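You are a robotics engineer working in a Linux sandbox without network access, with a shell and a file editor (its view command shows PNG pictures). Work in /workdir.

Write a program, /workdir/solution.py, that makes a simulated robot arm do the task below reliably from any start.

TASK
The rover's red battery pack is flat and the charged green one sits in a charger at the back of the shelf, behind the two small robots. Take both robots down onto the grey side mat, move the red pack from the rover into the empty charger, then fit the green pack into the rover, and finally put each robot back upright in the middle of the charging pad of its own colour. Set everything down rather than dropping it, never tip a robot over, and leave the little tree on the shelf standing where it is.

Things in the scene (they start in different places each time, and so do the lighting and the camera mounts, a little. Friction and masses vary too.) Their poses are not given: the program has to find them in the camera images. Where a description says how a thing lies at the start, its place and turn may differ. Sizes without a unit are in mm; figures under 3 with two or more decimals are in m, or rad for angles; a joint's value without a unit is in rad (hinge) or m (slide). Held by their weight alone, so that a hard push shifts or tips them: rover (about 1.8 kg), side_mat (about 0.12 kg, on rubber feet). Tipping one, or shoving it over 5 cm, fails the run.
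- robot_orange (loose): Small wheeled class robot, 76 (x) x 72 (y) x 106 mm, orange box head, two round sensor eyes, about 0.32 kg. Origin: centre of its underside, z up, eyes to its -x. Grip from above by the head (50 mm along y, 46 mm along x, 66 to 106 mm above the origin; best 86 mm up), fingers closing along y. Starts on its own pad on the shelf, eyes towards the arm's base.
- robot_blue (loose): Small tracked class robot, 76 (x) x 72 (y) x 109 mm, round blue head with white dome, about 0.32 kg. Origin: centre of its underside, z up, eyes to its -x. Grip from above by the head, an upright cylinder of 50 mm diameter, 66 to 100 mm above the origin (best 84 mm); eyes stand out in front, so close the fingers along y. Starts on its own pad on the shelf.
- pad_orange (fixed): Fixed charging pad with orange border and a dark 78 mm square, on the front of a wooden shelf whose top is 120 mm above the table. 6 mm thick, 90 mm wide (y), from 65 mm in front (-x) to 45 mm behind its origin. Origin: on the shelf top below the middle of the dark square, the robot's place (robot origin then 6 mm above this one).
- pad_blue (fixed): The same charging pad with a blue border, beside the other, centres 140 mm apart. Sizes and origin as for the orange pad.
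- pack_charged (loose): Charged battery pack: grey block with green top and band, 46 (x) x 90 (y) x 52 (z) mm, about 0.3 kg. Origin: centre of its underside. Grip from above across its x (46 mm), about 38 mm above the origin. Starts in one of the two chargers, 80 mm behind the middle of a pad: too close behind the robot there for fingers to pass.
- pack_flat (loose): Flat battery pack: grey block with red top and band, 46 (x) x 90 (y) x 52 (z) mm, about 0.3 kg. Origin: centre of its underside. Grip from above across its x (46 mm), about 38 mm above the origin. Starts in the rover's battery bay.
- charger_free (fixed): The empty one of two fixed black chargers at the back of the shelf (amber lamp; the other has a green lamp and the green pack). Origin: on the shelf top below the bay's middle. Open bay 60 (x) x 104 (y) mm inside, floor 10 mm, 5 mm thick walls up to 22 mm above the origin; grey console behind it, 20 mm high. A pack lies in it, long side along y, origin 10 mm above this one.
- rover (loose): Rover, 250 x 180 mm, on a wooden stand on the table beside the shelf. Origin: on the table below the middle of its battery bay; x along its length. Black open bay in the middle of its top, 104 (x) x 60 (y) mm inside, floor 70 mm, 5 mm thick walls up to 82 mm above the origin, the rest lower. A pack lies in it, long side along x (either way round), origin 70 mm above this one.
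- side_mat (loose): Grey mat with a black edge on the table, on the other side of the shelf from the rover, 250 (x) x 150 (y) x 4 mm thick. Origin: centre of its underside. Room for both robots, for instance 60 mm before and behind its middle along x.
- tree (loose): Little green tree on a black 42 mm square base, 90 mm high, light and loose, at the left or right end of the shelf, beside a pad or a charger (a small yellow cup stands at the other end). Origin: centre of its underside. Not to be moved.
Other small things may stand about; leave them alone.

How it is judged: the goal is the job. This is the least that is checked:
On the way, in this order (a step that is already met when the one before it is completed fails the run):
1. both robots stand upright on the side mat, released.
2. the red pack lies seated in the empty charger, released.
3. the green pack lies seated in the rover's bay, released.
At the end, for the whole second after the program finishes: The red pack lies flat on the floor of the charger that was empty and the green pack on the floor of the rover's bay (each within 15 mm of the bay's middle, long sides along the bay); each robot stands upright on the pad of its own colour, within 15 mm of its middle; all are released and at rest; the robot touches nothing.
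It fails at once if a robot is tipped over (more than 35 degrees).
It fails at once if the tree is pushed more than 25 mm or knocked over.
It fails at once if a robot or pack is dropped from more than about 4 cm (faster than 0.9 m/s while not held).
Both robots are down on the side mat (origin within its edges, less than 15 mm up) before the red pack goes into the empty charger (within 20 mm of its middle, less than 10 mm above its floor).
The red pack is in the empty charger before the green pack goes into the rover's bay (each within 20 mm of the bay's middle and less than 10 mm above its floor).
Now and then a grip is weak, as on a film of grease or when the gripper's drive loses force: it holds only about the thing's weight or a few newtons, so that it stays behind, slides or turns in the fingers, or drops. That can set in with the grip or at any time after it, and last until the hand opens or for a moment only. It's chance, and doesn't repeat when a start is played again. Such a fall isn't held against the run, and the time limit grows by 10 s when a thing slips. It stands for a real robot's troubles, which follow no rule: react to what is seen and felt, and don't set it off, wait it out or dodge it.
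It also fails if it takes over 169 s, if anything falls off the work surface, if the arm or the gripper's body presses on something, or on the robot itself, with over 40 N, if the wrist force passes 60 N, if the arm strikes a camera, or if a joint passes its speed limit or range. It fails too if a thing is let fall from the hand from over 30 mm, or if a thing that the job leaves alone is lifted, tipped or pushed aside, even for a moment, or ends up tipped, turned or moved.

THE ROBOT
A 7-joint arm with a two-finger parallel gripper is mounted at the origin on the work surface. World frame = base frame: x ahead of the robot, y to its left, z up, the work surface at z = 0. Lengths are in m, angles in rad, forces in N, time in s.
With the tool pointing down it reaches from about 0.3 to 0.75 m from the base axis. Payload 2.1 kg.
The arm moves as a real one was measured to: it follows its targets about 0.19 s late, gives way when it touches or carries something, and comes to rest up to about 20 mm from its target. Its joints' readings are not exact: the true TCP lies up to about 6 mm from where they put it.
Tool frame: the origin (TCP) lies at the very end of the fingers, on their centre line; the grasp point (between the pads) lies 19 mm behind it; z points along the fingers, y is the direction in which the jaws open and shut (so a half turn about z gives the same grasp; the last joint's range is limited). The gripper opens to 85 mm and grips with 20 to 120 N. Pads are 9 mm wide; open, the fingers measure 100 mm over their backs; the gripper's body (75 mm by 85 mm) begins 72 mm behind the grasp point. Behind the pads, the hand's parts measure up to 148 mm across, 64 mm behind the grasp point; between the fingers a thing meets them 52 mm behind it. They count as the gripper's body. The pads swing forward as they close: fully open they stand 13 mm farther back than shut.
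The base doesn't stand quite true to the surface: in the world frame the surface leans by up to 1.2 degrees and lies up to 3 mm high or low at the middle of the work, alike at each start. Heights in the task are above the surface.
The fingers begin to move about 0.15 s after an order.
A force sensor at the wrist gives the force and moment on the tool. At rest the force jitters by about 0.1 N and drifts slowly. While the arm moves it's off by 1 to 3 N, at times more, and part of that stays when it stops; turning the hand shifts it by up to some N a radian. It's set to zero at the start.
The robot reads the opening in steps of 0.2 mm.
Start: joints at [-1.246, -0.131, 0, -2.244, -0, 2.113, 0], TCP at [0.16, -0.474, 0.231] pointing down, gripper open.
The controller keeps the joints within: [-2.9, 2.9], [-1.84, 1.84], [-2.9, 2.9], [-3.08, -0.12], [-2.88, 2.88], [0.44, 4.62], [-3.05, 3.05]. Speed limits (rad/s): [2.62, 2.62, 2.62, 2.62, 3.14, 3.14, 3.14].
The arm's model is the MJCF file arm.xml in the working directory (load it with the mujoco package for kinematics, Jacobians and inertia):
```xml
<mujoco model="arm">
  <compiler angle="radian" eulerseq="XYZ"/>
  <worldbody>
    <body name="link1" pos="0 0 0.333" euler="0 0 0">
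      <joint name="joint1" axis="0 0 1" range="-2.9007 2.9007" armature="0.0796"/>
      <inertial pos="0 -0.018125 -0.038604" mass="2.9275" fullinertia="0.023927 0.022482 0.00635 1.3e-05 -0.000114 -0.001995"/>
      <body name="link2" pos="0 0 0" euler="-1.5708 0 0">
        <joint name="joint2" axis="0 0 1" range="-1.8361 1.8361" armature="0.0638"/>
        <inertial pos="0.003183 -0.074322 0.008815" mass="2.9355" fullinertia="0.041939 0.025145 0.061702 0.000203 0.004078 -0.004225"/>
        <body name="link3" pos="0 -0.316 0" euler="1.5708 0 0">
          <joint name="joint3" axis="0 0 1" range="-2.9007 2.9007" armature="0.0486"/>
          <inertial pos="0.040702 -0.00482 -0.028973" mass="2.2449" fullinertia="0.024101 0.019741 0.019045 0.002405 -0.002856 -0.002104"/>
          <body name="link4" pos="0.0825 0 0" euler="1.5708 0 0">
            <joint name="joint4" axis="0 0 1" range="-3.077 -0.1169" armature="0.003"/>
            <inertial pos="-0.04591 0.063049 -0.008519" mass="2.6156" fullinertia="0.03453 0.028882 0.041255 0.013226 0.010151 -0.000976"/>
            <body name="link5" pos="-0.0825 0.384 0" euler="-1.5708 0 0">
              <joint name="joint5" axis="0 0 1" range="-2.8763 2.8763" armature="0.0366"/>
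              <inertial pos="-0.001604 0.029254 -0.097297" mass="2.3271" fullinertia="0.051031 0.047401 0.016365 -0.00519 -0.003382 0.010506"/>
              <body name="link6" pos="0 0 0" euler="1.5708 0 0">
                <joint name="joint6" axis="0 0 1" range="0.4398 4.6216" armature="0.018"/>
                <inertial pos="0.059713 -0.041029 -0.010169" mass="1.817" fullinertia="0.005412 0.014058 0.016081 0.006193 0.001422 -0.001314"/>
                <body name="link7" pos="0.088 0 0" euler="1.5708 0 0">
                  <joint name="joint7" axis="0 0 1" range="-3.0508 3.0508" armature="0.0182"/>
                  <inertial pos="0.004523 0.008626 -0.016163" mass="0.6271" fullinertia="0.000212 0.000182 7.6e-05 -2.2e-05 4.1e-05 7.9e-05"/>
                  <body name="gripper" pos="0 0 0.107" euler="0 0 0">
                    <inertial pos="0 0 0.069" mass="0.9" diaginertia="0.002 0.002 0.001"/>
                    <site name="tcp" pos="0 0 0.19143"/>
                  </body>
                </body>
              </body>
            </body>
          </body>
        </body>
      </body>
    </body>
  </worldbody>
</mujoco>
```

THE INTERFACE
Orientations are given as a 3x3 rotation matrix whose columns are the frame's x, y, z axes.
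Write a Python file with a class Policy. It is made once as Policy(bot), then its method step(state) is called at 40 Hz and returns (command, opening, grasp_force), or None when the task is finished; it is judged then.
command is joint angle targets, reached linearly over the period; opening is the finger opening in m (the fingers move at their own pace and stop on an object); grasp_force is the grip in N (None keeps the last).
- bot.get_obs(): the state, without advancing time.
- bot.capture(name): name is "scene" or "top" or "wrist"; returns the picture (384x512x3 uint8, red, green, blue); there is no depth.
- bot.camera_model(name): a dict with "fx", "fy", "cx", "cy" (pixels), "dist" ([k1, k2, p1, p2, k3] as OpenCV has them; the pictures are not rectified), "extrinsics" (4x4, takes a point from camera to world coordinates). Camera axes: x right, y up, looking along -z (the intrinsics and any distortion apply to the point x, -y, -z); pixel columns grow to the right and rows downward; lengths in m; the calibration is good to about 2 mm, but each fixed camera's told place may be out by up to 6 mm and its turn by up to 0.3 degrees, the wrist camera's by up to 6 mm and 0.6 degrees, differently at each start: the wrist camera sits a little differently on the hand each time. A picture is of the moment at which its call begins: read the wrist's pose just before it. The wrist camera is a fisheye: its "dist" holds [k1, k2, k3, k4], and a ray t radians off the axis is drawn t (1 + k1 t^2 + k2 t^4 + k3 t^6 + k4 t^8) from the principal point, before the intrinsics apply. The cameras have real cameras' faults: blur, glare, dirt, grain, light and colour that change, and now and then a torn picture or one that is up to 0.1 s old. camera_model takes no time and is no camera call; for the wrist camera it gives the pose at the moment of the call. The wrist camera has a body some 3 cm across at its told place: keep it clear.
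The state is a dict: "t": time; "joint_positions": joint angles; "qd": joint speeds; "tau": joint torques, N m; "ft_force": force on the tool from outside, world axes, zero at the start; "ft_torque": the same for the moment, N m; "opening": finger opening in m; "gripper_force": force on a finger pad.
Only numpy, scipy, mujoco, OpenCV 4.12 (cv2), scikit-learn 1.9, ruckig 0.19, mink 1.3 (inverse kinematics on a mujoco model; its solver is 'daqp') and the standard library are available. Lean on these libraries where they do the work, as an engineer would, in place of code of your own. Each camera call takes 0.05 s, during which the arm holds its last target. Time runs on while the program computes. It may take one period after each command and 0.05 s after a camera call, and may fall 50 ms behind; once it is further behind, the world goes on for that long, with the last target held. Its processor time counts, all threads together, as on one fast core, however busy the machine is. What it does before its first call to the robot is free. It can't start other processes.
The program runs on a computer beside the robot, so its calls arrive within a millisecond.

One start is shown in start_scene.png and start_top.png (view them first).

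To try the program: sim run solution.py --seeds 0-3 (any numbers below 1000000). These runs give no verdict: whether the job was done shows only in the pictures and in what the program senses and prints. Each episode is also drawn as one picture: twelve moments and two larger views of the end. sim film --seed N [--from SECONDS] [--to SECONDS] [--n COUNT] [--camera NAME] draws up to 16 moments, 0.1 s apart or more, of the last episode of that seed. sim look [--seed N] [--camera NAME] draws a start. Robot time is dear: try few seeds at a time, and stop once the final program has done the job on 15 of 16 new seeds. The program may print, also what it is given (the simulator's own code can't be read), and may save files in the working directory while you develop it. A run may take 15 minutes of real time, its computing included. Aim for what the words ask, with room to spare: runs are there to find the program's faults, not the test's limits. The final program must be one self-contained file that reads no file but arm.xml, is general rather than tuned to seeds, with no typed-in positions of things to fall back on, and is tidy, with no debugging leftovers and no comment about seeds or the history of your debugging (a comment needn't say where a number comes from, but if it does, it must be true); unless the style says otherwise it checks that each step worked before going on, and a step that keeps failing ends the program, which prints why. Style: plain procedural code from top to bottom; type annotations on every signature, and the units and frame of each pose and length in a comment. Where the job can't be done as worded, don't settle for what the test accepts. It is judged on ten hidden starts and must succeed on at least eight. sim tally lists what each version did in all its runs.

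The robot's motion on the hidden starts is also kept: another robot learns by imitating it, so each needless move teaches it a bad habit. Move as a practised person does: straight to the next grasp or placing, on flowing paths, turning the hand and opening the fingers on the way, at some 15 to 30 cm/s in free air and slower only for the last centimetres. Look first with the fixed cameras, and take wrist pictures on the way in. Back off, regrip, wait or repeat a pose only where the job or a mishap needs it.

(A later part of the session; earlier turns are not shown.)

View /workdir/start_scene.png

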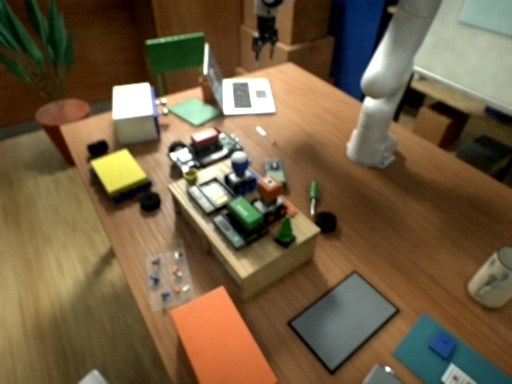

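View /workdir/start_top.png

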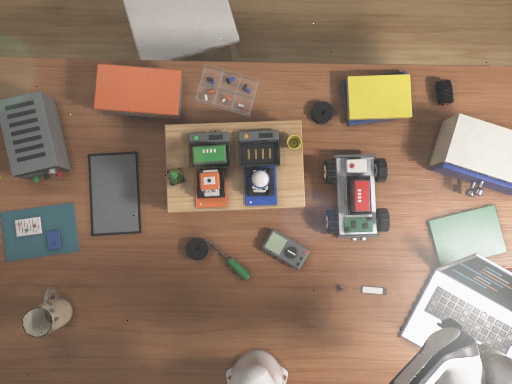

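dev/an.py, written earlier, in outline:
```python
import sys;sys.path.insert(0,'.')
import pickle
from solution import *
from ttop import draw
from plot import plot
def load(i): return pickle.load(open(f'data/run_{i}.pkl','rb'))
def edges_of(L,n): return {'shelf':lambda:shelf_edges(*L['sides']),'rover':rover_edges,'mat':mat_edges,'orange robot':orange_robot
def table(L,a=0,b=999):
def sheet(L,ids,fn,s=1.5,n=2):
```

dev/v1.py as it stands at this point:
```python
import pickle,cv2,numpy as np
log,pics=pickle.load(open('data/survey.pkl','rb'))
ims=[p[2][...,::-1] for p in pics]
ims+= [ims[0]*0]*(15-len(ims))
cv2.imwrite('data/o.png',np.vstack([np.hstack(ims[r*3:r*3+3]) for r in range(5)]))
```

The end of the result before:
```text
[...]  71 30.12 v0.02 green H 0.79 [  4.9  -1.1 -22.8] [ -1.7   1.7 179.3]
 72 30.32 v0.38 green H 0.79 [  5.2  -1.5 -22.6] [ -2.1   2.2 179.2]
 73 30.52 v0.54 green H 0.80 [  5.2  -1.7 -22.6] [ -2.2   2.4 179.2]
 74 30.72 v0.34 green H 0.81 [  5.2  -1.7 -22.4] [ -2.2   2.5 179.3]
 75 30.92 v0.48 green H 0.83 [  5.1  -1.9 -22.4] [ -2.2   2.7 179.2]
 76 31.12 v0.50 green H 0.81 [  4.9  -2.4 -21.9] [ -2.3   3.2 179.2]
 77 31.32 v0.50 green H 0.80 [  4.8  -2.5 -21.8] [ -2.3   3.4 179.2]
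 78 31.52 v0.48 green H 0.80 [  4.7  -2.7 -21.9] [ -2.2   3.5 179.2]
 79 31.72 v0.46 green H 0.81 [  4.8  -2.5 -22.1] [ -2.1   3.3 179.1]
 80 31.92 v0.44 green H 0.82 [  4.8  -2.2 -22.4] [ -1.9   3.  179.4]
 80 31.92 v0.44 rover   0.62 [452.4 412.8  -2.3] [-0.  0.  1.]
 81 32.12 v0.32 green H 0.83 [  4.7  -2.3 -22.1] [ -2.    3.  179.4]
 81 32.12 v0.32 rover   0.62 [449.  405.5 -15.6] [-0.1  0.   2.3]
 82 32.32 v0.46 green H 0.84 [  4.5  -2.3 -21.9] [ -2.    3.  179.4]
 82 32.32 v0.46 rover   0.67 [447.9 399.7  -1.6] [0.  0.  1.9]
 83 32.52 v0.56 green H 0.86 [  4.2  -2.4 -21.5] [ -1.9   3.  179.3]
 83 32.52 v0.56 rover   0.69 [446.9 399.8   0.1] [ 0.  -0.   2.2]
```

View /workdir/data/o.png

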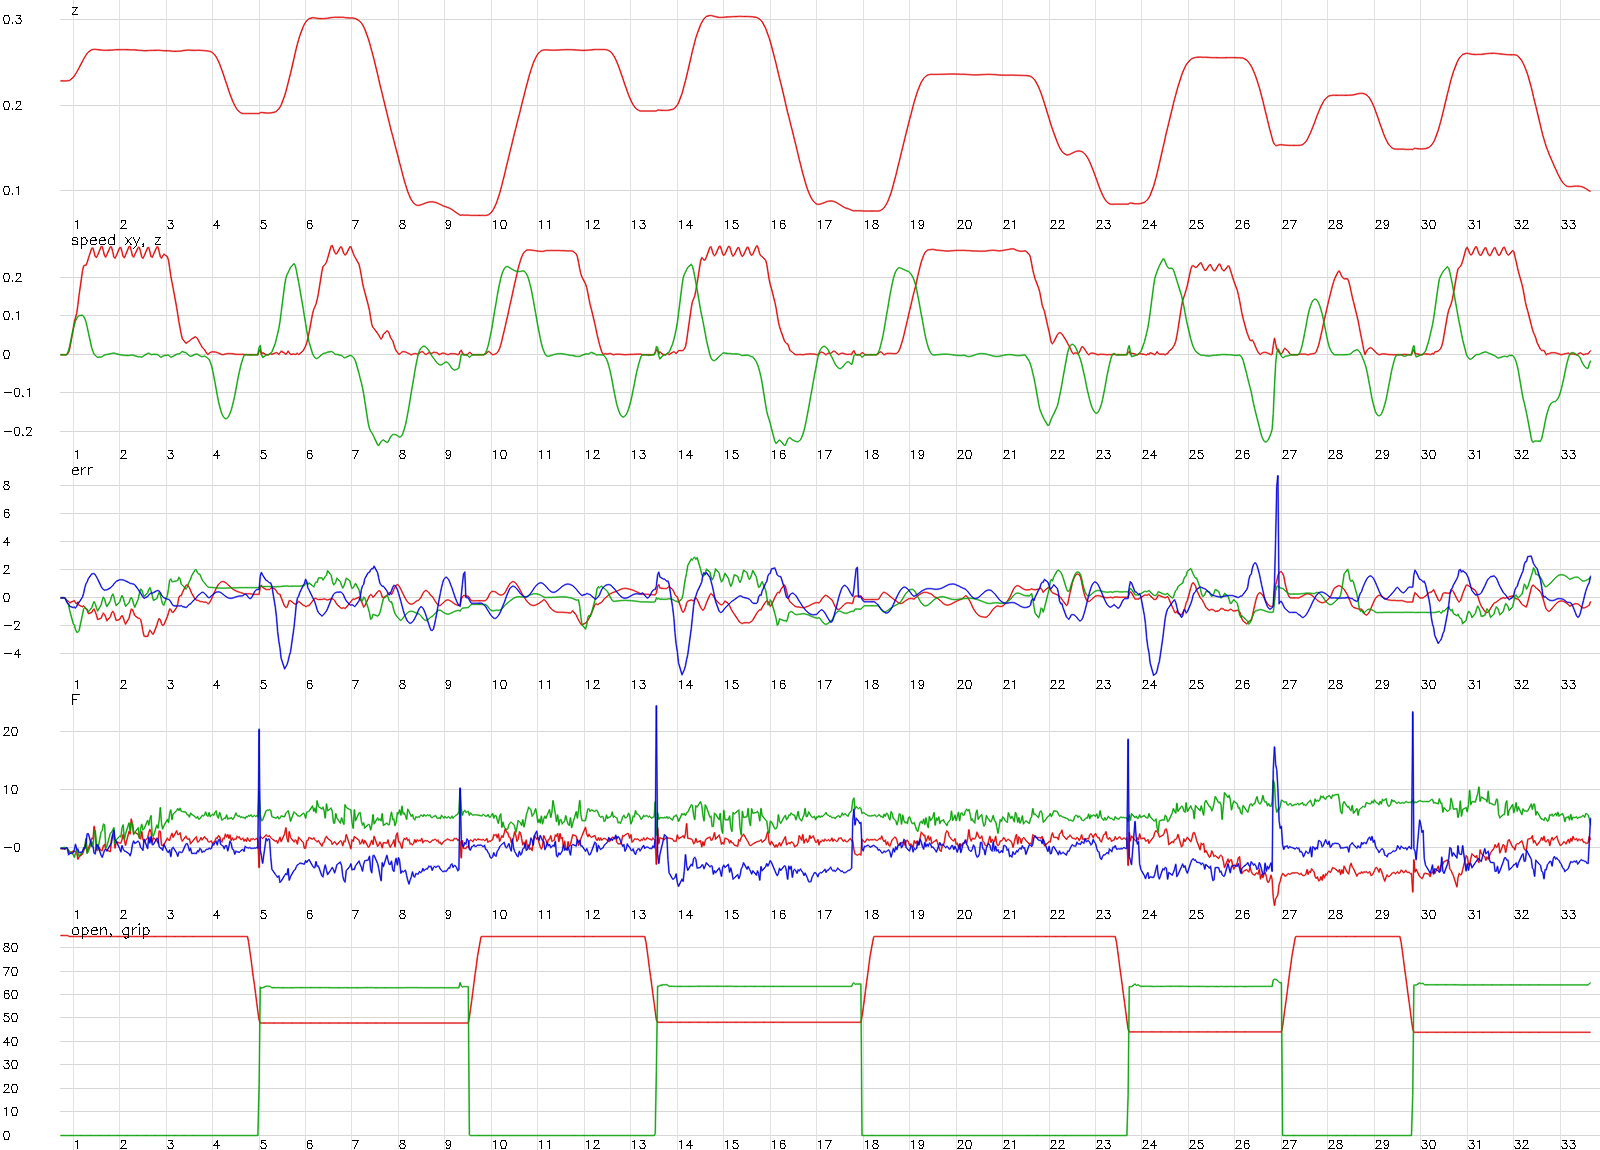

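```bash
cd /workdir; cat > dev/t.py <<'E'
from an import *
L=load(27753);sheet(L,[14,28,33,52,56,65,69,83],'data/o.png',1.6)
E
python dev/t.py
```

View /workdir/data/o.png

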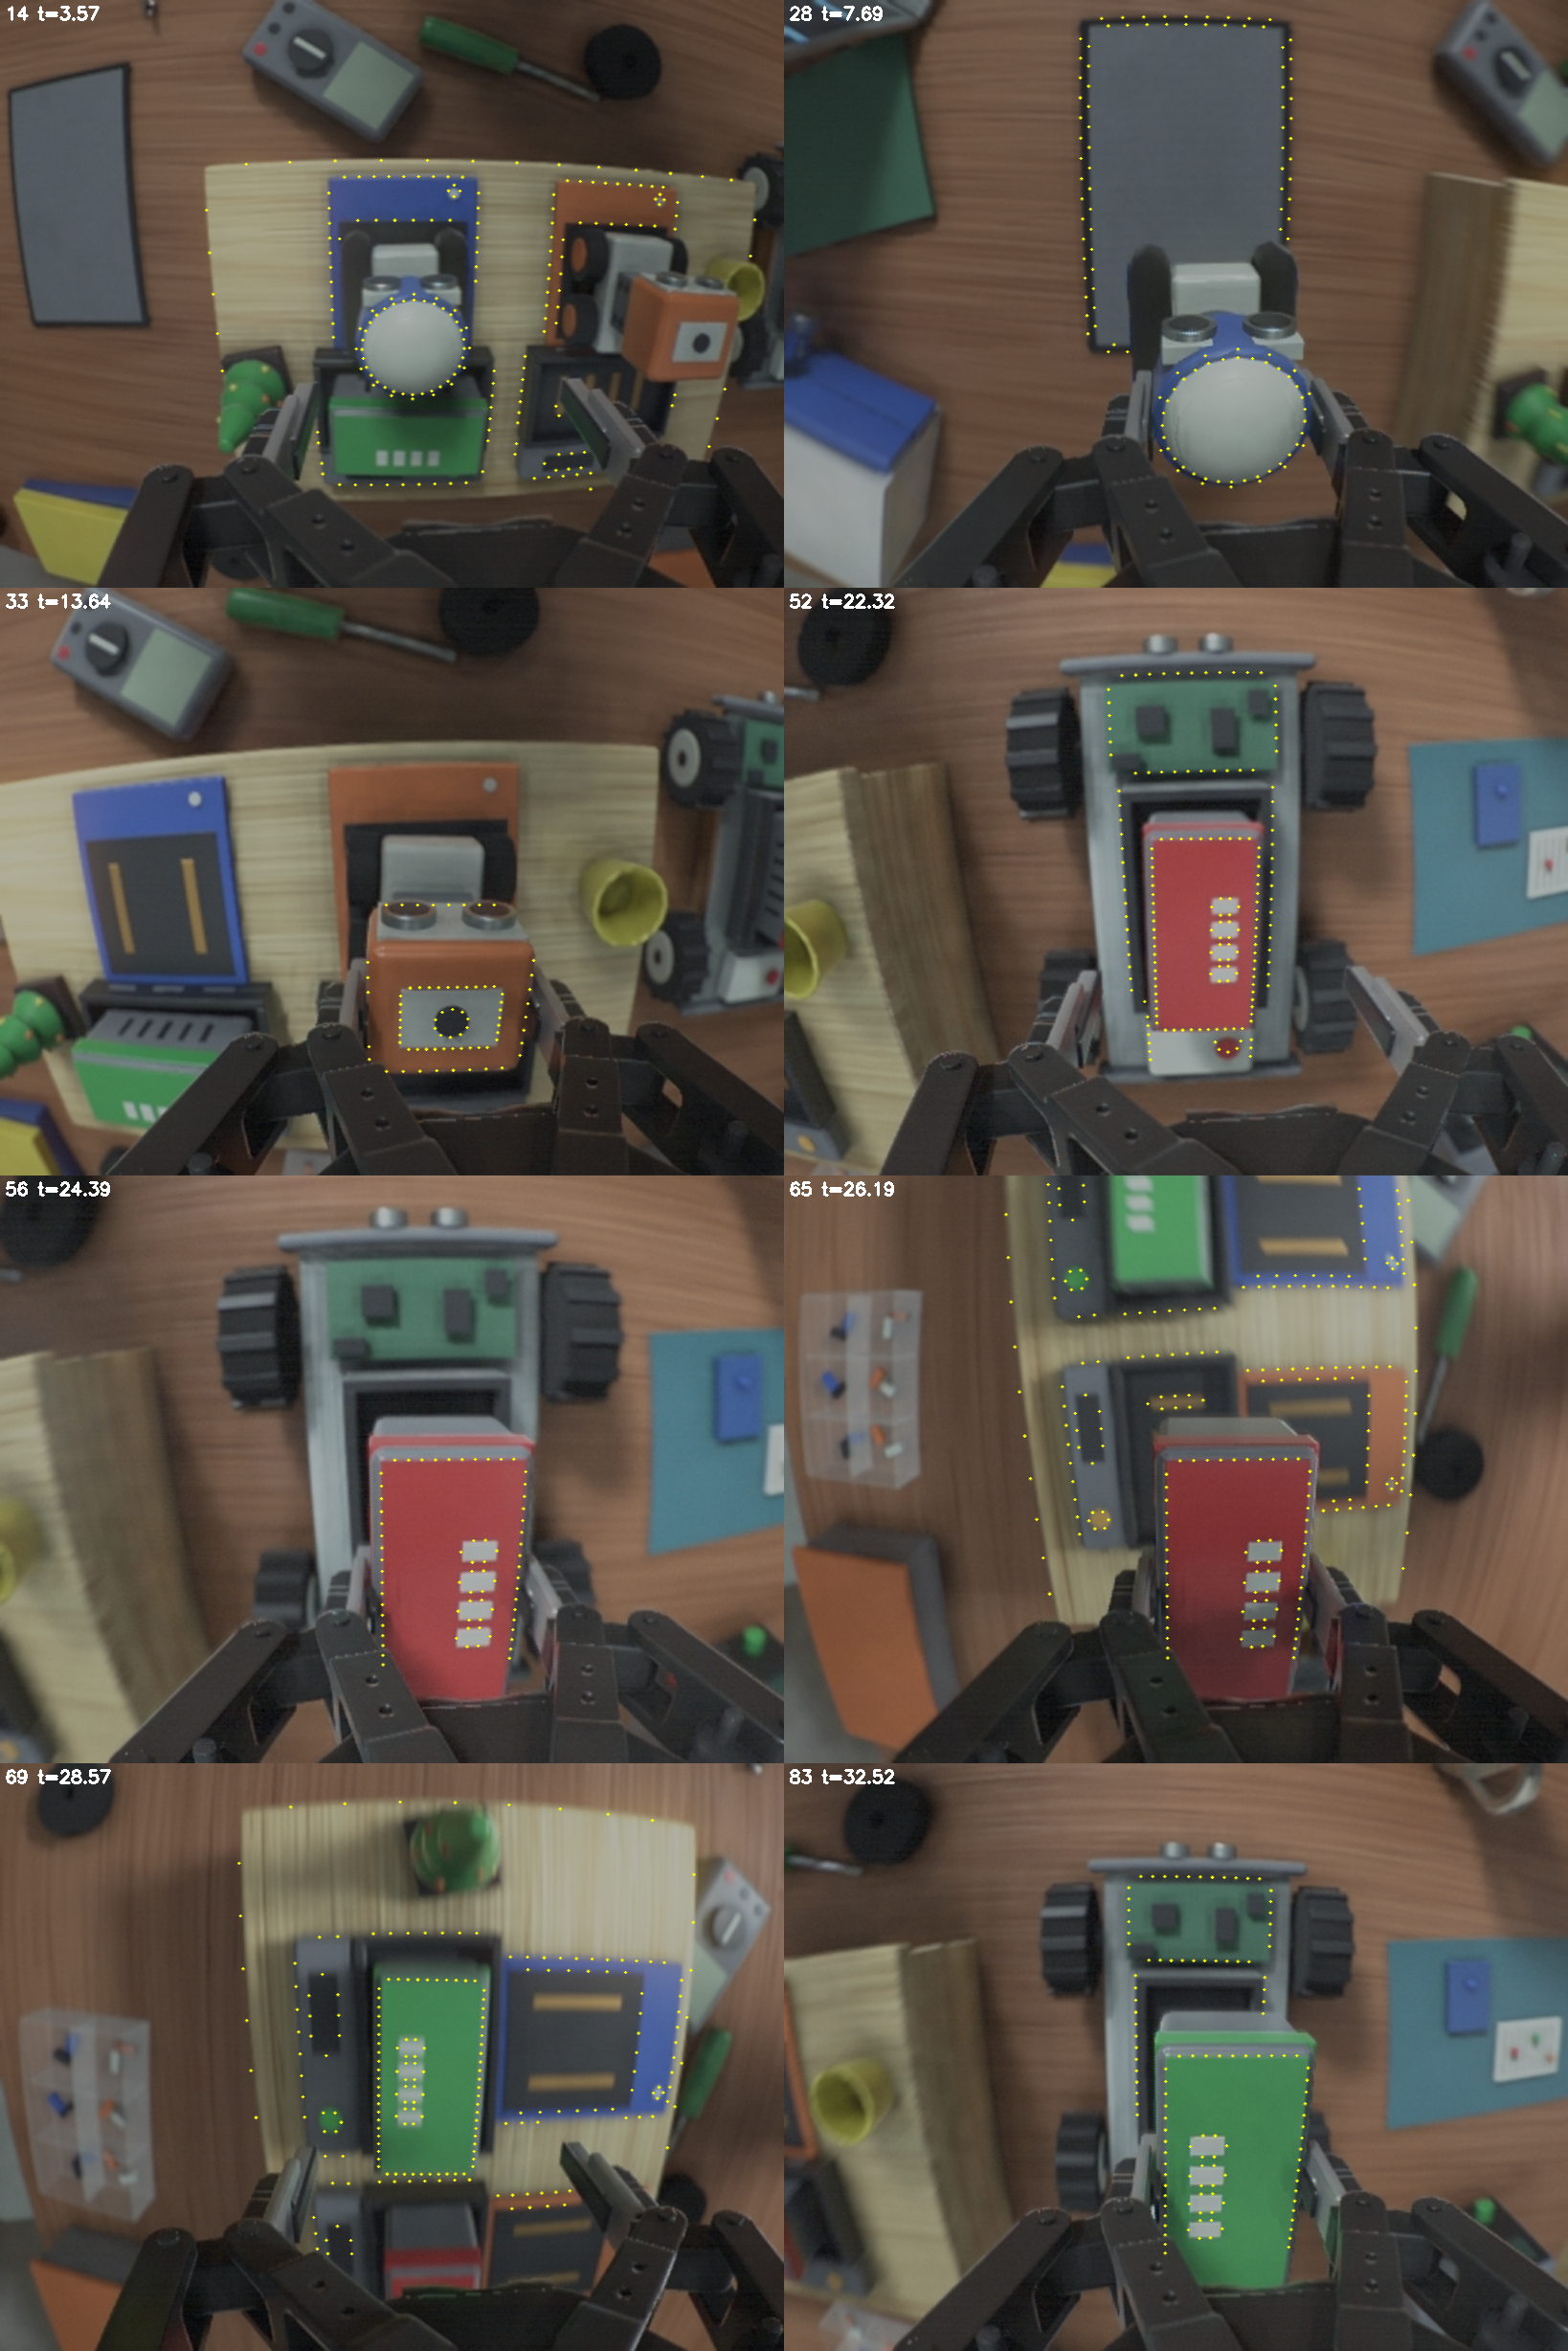

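```bash
cd /workdir; cat > dev/t.py <<'E'
from an import *
L=load(27753);log,pics=pickle.load(open('data/survey.pkl','rb'))
F={f['pic']:f for f in L['fits']};mount=np.linalg.inv(F[52]['tool'])@F[52]['camera']
V=[make_view(L['pics'][i][1],L['pics'][i][2],F[i]['camera'],blur=.3) for i in (52,57)]+[make_view(pics[i][2],pics[i][1],sensed_tool(pics[i][0])@mount,blur=.3) for i in (4,5)]
R=make_pose(.4535,.4005,0,np.radians(2));rows=[]
for z in (.082,.066):
    r=[]
    for v in V:
        X,Y=np.meshgrid(np.arange(-140,140,1/2.5),np.arange(-80,80,1/2.5),indexing='ij')
        im=sample(v.image,project(v,transform(R,np.stack([X*MM,Y*MM,X*0+z],-1))))[...,::-1];im=np.clip((im/255)**.6*340,0,255).astype(np.uint8).copy()
        for x in range(-140,140,20):
            cv2.putText(im,str(x),(0,int((x+140)*2.5)+4),0,.35,(0,255,255))
            for y in range(-60,80,20): cv2.circle(im,(int((y+80)*2.5),int((x+140)*2.5)),1,(0,255,255) if y else (0,0,255),-1)
        r.append(im)
    rows.append(np.hstack(r))
cv2.imwrite('data/o.png',np.vstack(rows))
for v in V: print(transform(np.linalg.inv(R),v.camera[:3,3])*1e3)
E
python dev/t.py
```

View /workdir/data/o.png

```text
[-80.4  -9.1 313.1]
[-79.6 -15.3 354.8]
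[ -20.1 -111.4  433. ]
[ -15.5 -108.9  326.2]
```

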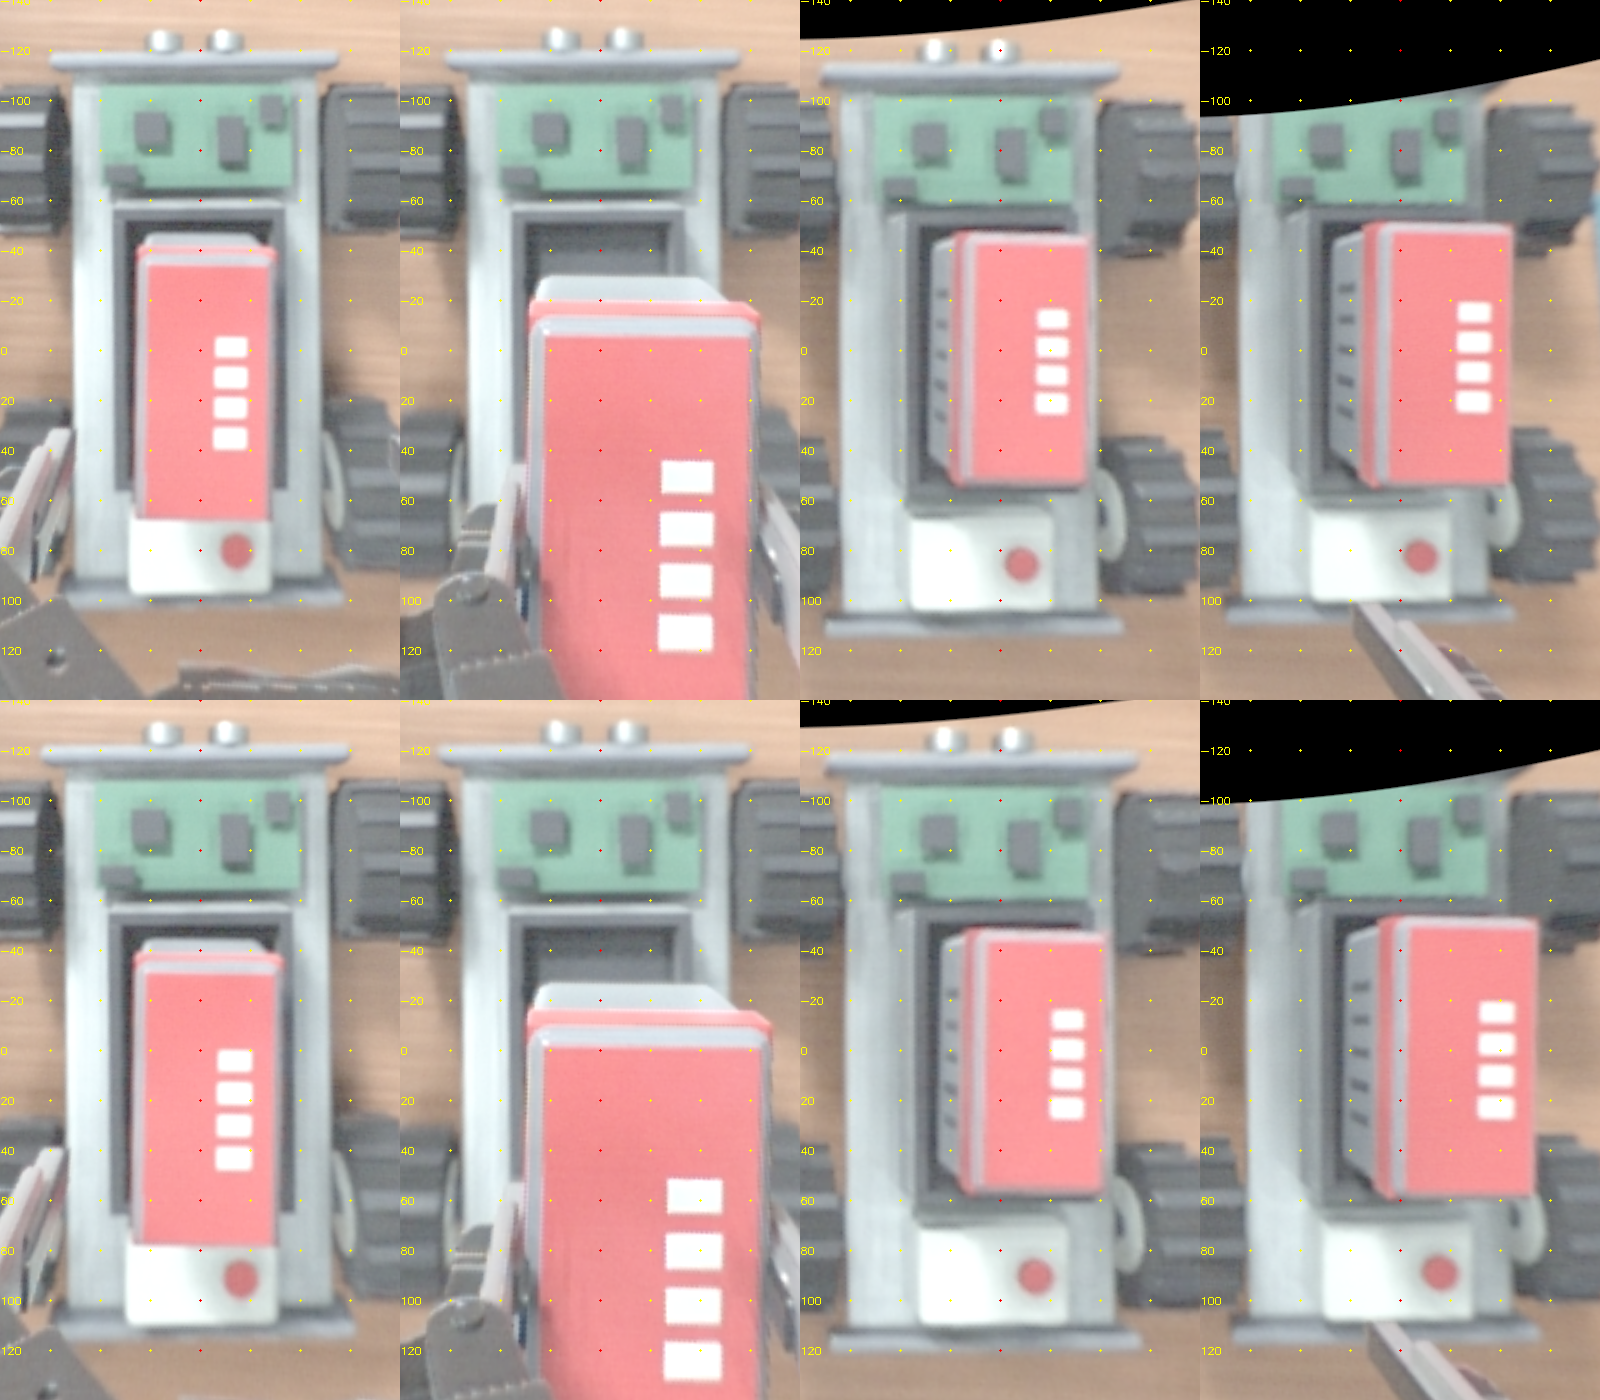

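```bash
cd /workdir; cat > dev/ba.py <<'E'
from an import *
from scipy.optimize import least_squares
import scipy.sparse as sp
STEEL=np.array([-.1,.4,.7])
P0=dict(bx0=-110,bx1=-62.5,by=44,bz=49,dy=57,dz=46,wx0=66,wx1=108,wy=30,wz=67,ux=90,uy=15.5,ur=6.5,uz=69,c1x=-88,c1y=-22,c1a=7.5,c1b=6.5,c2x=-84,c2y=14,c2a=10,c2b=6,cz=56,rx=57,ry=35,
 px=43,py=21,pz=52,m0=2.5,m1=13.5,mw=3.5,ox=11,oy=15,oz=106.5,hx=22.5,hy=24.5,kz=109,kr=5,kx=0,dr=22.5,dzz=100.5,dxx=0,br=25,
 sx0=-75,sx1=175,sy=195,lx=-57,ly=30,nx=143,ny=56,ex0=123,ex1=137,ey0=-39,ey1=1,ax=130,ay=36,gx=16,gw=3.5,qx=27,qy=22,qw=2.5,ix=119,iy=69)
def rect(x,y,z,c,wall=0,n=(6,6),sides='frbl'):
    cs=[(x[0],y[1],z),(x[0],y[0],z),(x[1],y[0],z),(x[1],y[1],z)]
    return np.vstack([line(cs[i],cs[(i+1)%4],c,wall,np.linalg.norm(np.subtract(cs[i],cs[(i+1)%4]))/n[i%2]) for i,s in enumerate('frbl') if s in sides])
def model(n,p,sides):
    g=type('o',(),p)
    if n=='rover': return np.vstack([rect((-g.rx,g.rx),(-g.ry,g.ry),82,DARK,n=(10,16)),rect((g.bx0,g.bx1),(-g.by,g.by),g.bz,GREEN,n=(10,6)),rect((-105,105),(-g.dy,g.dy),g.dz,STEEL,n=(1,16),sides='rl'),rect((g.wx0,g.wx1),(-g.wy,g.wy),g.wz,LIGHT),circle(g.ux,g.uy,g.uz,g.ur,RED,8),
        rect((g.c1x-g.c1a,g.c1x+g.c1a),(g.c1y-g.c1b,g.c1y+g.c1b),g.cz,-GREEN,g.cz-g.bz,(2,2)),rect((g.c2x-g.c2a,g.c2x+g.c2a),(g.c2y-g.c2b,g.c2y+g.c2b),g.cz,-GREEN,g.cz-g.bz,(2,2))])
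    if 'pack' in n:
        c=RED if 'red' in n else GREEN
        return np.vstack([rect((-g.px,g.px),(-g.py,g.py),g.pz,c,n=(10,20))]+[rect((x-g.mw,x+g.mw),(g.m0,g.m1),g.pz,-c,n=(2,1)) for x in(-15,-5,5,15)])
    if 'orange' in n: return np.vstack([rect((-g.ox,g.ox),(-g.oy,g.oy),g.oz,-ORANGE,n=(10,7)),rect((-g.hx,g.hx),(-g.hy,g.hy),103,ORANGE,35,(8,8),'rbl'),circle(g.kx,0,g.kz,g.kr,DARK,10)])
    if 'blue' in n: return np.vstack([circle(g.dxx,0,g.dzz,g.dr,LIGHT,32),circle(0,0,100,g.br,BLUE,16)[[0,1,2,3,4,12,13,14,15]]])
    if n=='mat': return np.vstack([rect((-125,125),(-75,75),4,-GOLD,n=(9,15)),rect((-g.ix,g.ix),(-g.iy,g.iy),4,LIGHT,n=(9,15))])
    E=[rect((g.sx0,g.sx1),(-g.sy,g.sy),0,LIGHT,n=(13,8))]
    for s in (1,-1):
        y=70*s;c=ORANGE if s==sides[0] else BLUE
        E+=[rect((-65,45),(y-45,y+45),6,c,6,(9,11),'frl'),rect((-39,39),(y-39,y+39),6,-c,0,(6,6),'frl'),circle(g.lx,y+g.ly,6.5,3.5,LIGHT,4),rect((45,115),(y-57,y+57),22,DARK,22,(7,7),'rl'),rect((115,g.nx),(y-g.ny,y+g.ny),20,-GOLD,20,(9,2),'rbl'),rect((g.ex0,g.ex1),(y+g.ey0,y+g.ey1),20,DARK,n=(3,1)),circle(g.ax,y+g.ay,21,6,GOLD if s==sides[1] else GREEN,6)]
        E+=[rect((80-g.gx,80+g.gx),(y+b-g.gw,y+b+g.gw),10.5,GOLD,n=(1,3)) for b in(-30,-10,10,30)]+[rect((-g.qx,g.qx),(y+b-g.qw,y+b+g.qw),6.5,GOLD,n=(1,4)) for b in(-g.qy,g.qy)]
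    return np.vstack(E)
def vis_idx(v,E,pose,solids):
    E2=np.c_[E,np.arange(len(E))];o=visible_edges(v,E2,pose,solids);i=o[:,10].astype(int);return i,(o[:,2]!=E[i,2])
def solve(groups,free,P):
    # group: dict(sides, base pose, items=[(view,name,solids,local or None)]) ; one support pose per picture, one local pose per group
    x=np.r_[[P[k] for k in free],np.zeros(sum(3+6*len(g['views']) for g in groups))];nf=len(free)
    def unpack(x):
        p=dict(P,**dict(zip(free,x[:nf])));cache={};k=nf
        for g in groups:
            loc=g['local']@make_pose(x[k]*MM,x[k+1]*MM,0,x[k+2]*.01) if g['local'] is not None else None;k0=k;k+=3
            for v,items,base in g['views']:
                B=nudge(base,x[k:k+6]*[MM,MM,MM,.01,.01,.01])
                for n,sol,on in items:
                    key=(n,g['sides'])
                    if key not in cache: cache[key]=model(n,p,g['sides'])
                    yield v,cache[key],(B@loc if on else B),sol,k0,k
                k+=6
    prior=np.r_[np.ones(nf)/3,np.concatenate([np.r_[.1,.1,.1,np.tile(g.get('w',[.2,.2,.5,2,2,.5]),len(g['views']))] for g in groups])];x0=x.copy()
    for reach in (5,3,2,2):
        obs=[];rows=[]
        for v,E,T,sol,k0,k in unpack(x):
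            i,foot=vis_idx(v,E,T,sol);pt=E[i,POINT].copy();pt[:,2]-=foot*E[i,WALL];W=transform(T,pt);px=project(v,W);nr=inward_normals(v,W,E[i,ALONG]@T[:3,:3].T)
            off,w=edge_offsets(v,px,nr,E[i,COLOUR],reach);obs.append((i,foot,px+nr*off[:,None],nr,np.sqrt(w)));rows.append((len(i),k0,k))
        def res(x):
            r=[]
            for (v,E,T,*_),(i,foot,tp,nr,w) in zip(unpack(x),obs):
                pt=E[i,POINT].copy();pt[:,2]-=foot*E[i,WALL];r.append(w*np.sum((project(v,transform(T,pt))-tp)*nr,1))
            return np.concatenate(r)
        for it in range(3):
            r=res(x);J=np.zeros((len(r),len(x)));ends=np.cumsum([0]+[a[0] for a in rows])
            for j in range(nf): d=x.copy();d[j]+=.1;J[:,j]=(res(d)-r)/.1
            for j in range(9):
                cols=[(a[1]+j if j<3 else a[2]+j-3) for a in rows];d=x.copy();d[list(set(cols))]+=.1;dr=(res(d)-r)/.1
                for c,a,b in zip(cols,ends,ends[1:]): J[a:b,c]=dr[a:b]
            w=1/(1+(r/(.3*reach))**2);x=x-np.linalg.solve(J.T*w@J+np.diag(prior**2),J.T*w@r+prior**2*(x-x0))
        print('median res',np.median(abs(r)))
    print({k:round(float(v),1) for k,v in zip(free,x[:nf])});return x,list(unpack(x))
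if __name__=='__main__':
    L=load(27753);log,pics=pickle.load(open('data/survey.pkl','rb'))
    F={f['pic']:f for f in L['fits']};mount=np.linalg.inv(F[52]['tool'])@F[52]['camera'];R=make_pose(.4535,.4005,0,np.radians(2));red=F[52]['pose'];pk=make_pack('',RED).solids
    V=[]
    for i in (51,52,53,54,55,56,57,82,83):
        f=[f for f in L['fits'] if f['pic']==i and 'pack' in f['name']][0]
        V.append((make_view(L['pics'][i][1],L['pics'][i][2],f['camera'],325),[('rover',f['solids'][:1]+[(f['pose'],pk)],0)]+([('red pack',f['solids'][:1],1)] if i<54 else []),R))
    for i in (4,5,6): V.append((make_view(pics[i][2],pics[i][1],sensed_tool(pics[i][0])@mount,240),[('rover',[(red,pk)],0),('red pack',[],1)],R))
    loc=np.linalg.inv(R)@upright(red);loc[2,3]=.07;loc[0,3]-=.001
    x,U=solve([dict(sides=(1,1),local=loc,views=V,w=[1,1,1,4,4,2])],[k for k in list(P0)[:31] if k not in('rx','ry','pz')],P0);print(x[28:31],x[31:].reshape(-1,6))
E
python dev/ba.py
```

```text
median res 0.2402147181478025
median res 0.23549187177389877
median res 0.23487242952829068
median res 0.2280756881383993
{'bx0': -109.8, 'bx1': -63.8, 'by': 43.0, 'bz': 55.0, 'dy': 56.7, 'dz': 47.1, 'wx0': 70.0, 'wx1': 108.7, 'wy': 29.9, 'wz': 66.7, 'ux': 88.7, 'uy': 15.6, 'ur': 6.7, 'uz': 70.3, 'c1x': -88.2, 'c1y': -19.8, 'c1a': 9.8, 'c1b': 7.6, 'c2x': -85.6, 'c2y': 15.7, 'c2a': 10.3, 'c2b': 6.3, 'cz': 57.7, 'px': 42.2, 'py': 20.0, 'm0': 2.6, 'm1': 13.5, 'mw': 3.3}
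[-0.8 -0.2 -0.4] [[ 0.9 -0.5 -0.4 -0.  -0.2  0.5]
 [ 0.5 -0.3 -0.7 -0.1 -0.2  0.6]
 [-0.9  0.1  0.  -0.2 -0.1  0.7]
 [-0.7  0.1 -0.4 -0.1 -0.1  0.4]
 [-0.8 -0.1  4.4  0.   0.2  0.2]
 [ 1.4 -1.5  0.6 -0.   0.1  0.5]
 [ 0.9 -0.7  0.  -0.   0.1  0.4]
 [ 1.7 -1.  -0.1 -0.   0.1  0. ]
 [ 1.1 -0.6 -0.7 -0.   0.   0.4]
 [ 1.4 -2.2 -2.   0.1  0.1  0.1]
 [-0.4 -1.  -1.8  0.2  0.1  0.3]
 [ 1.5 -2.4 -1.8 -0.   0.1  0.1]]
```

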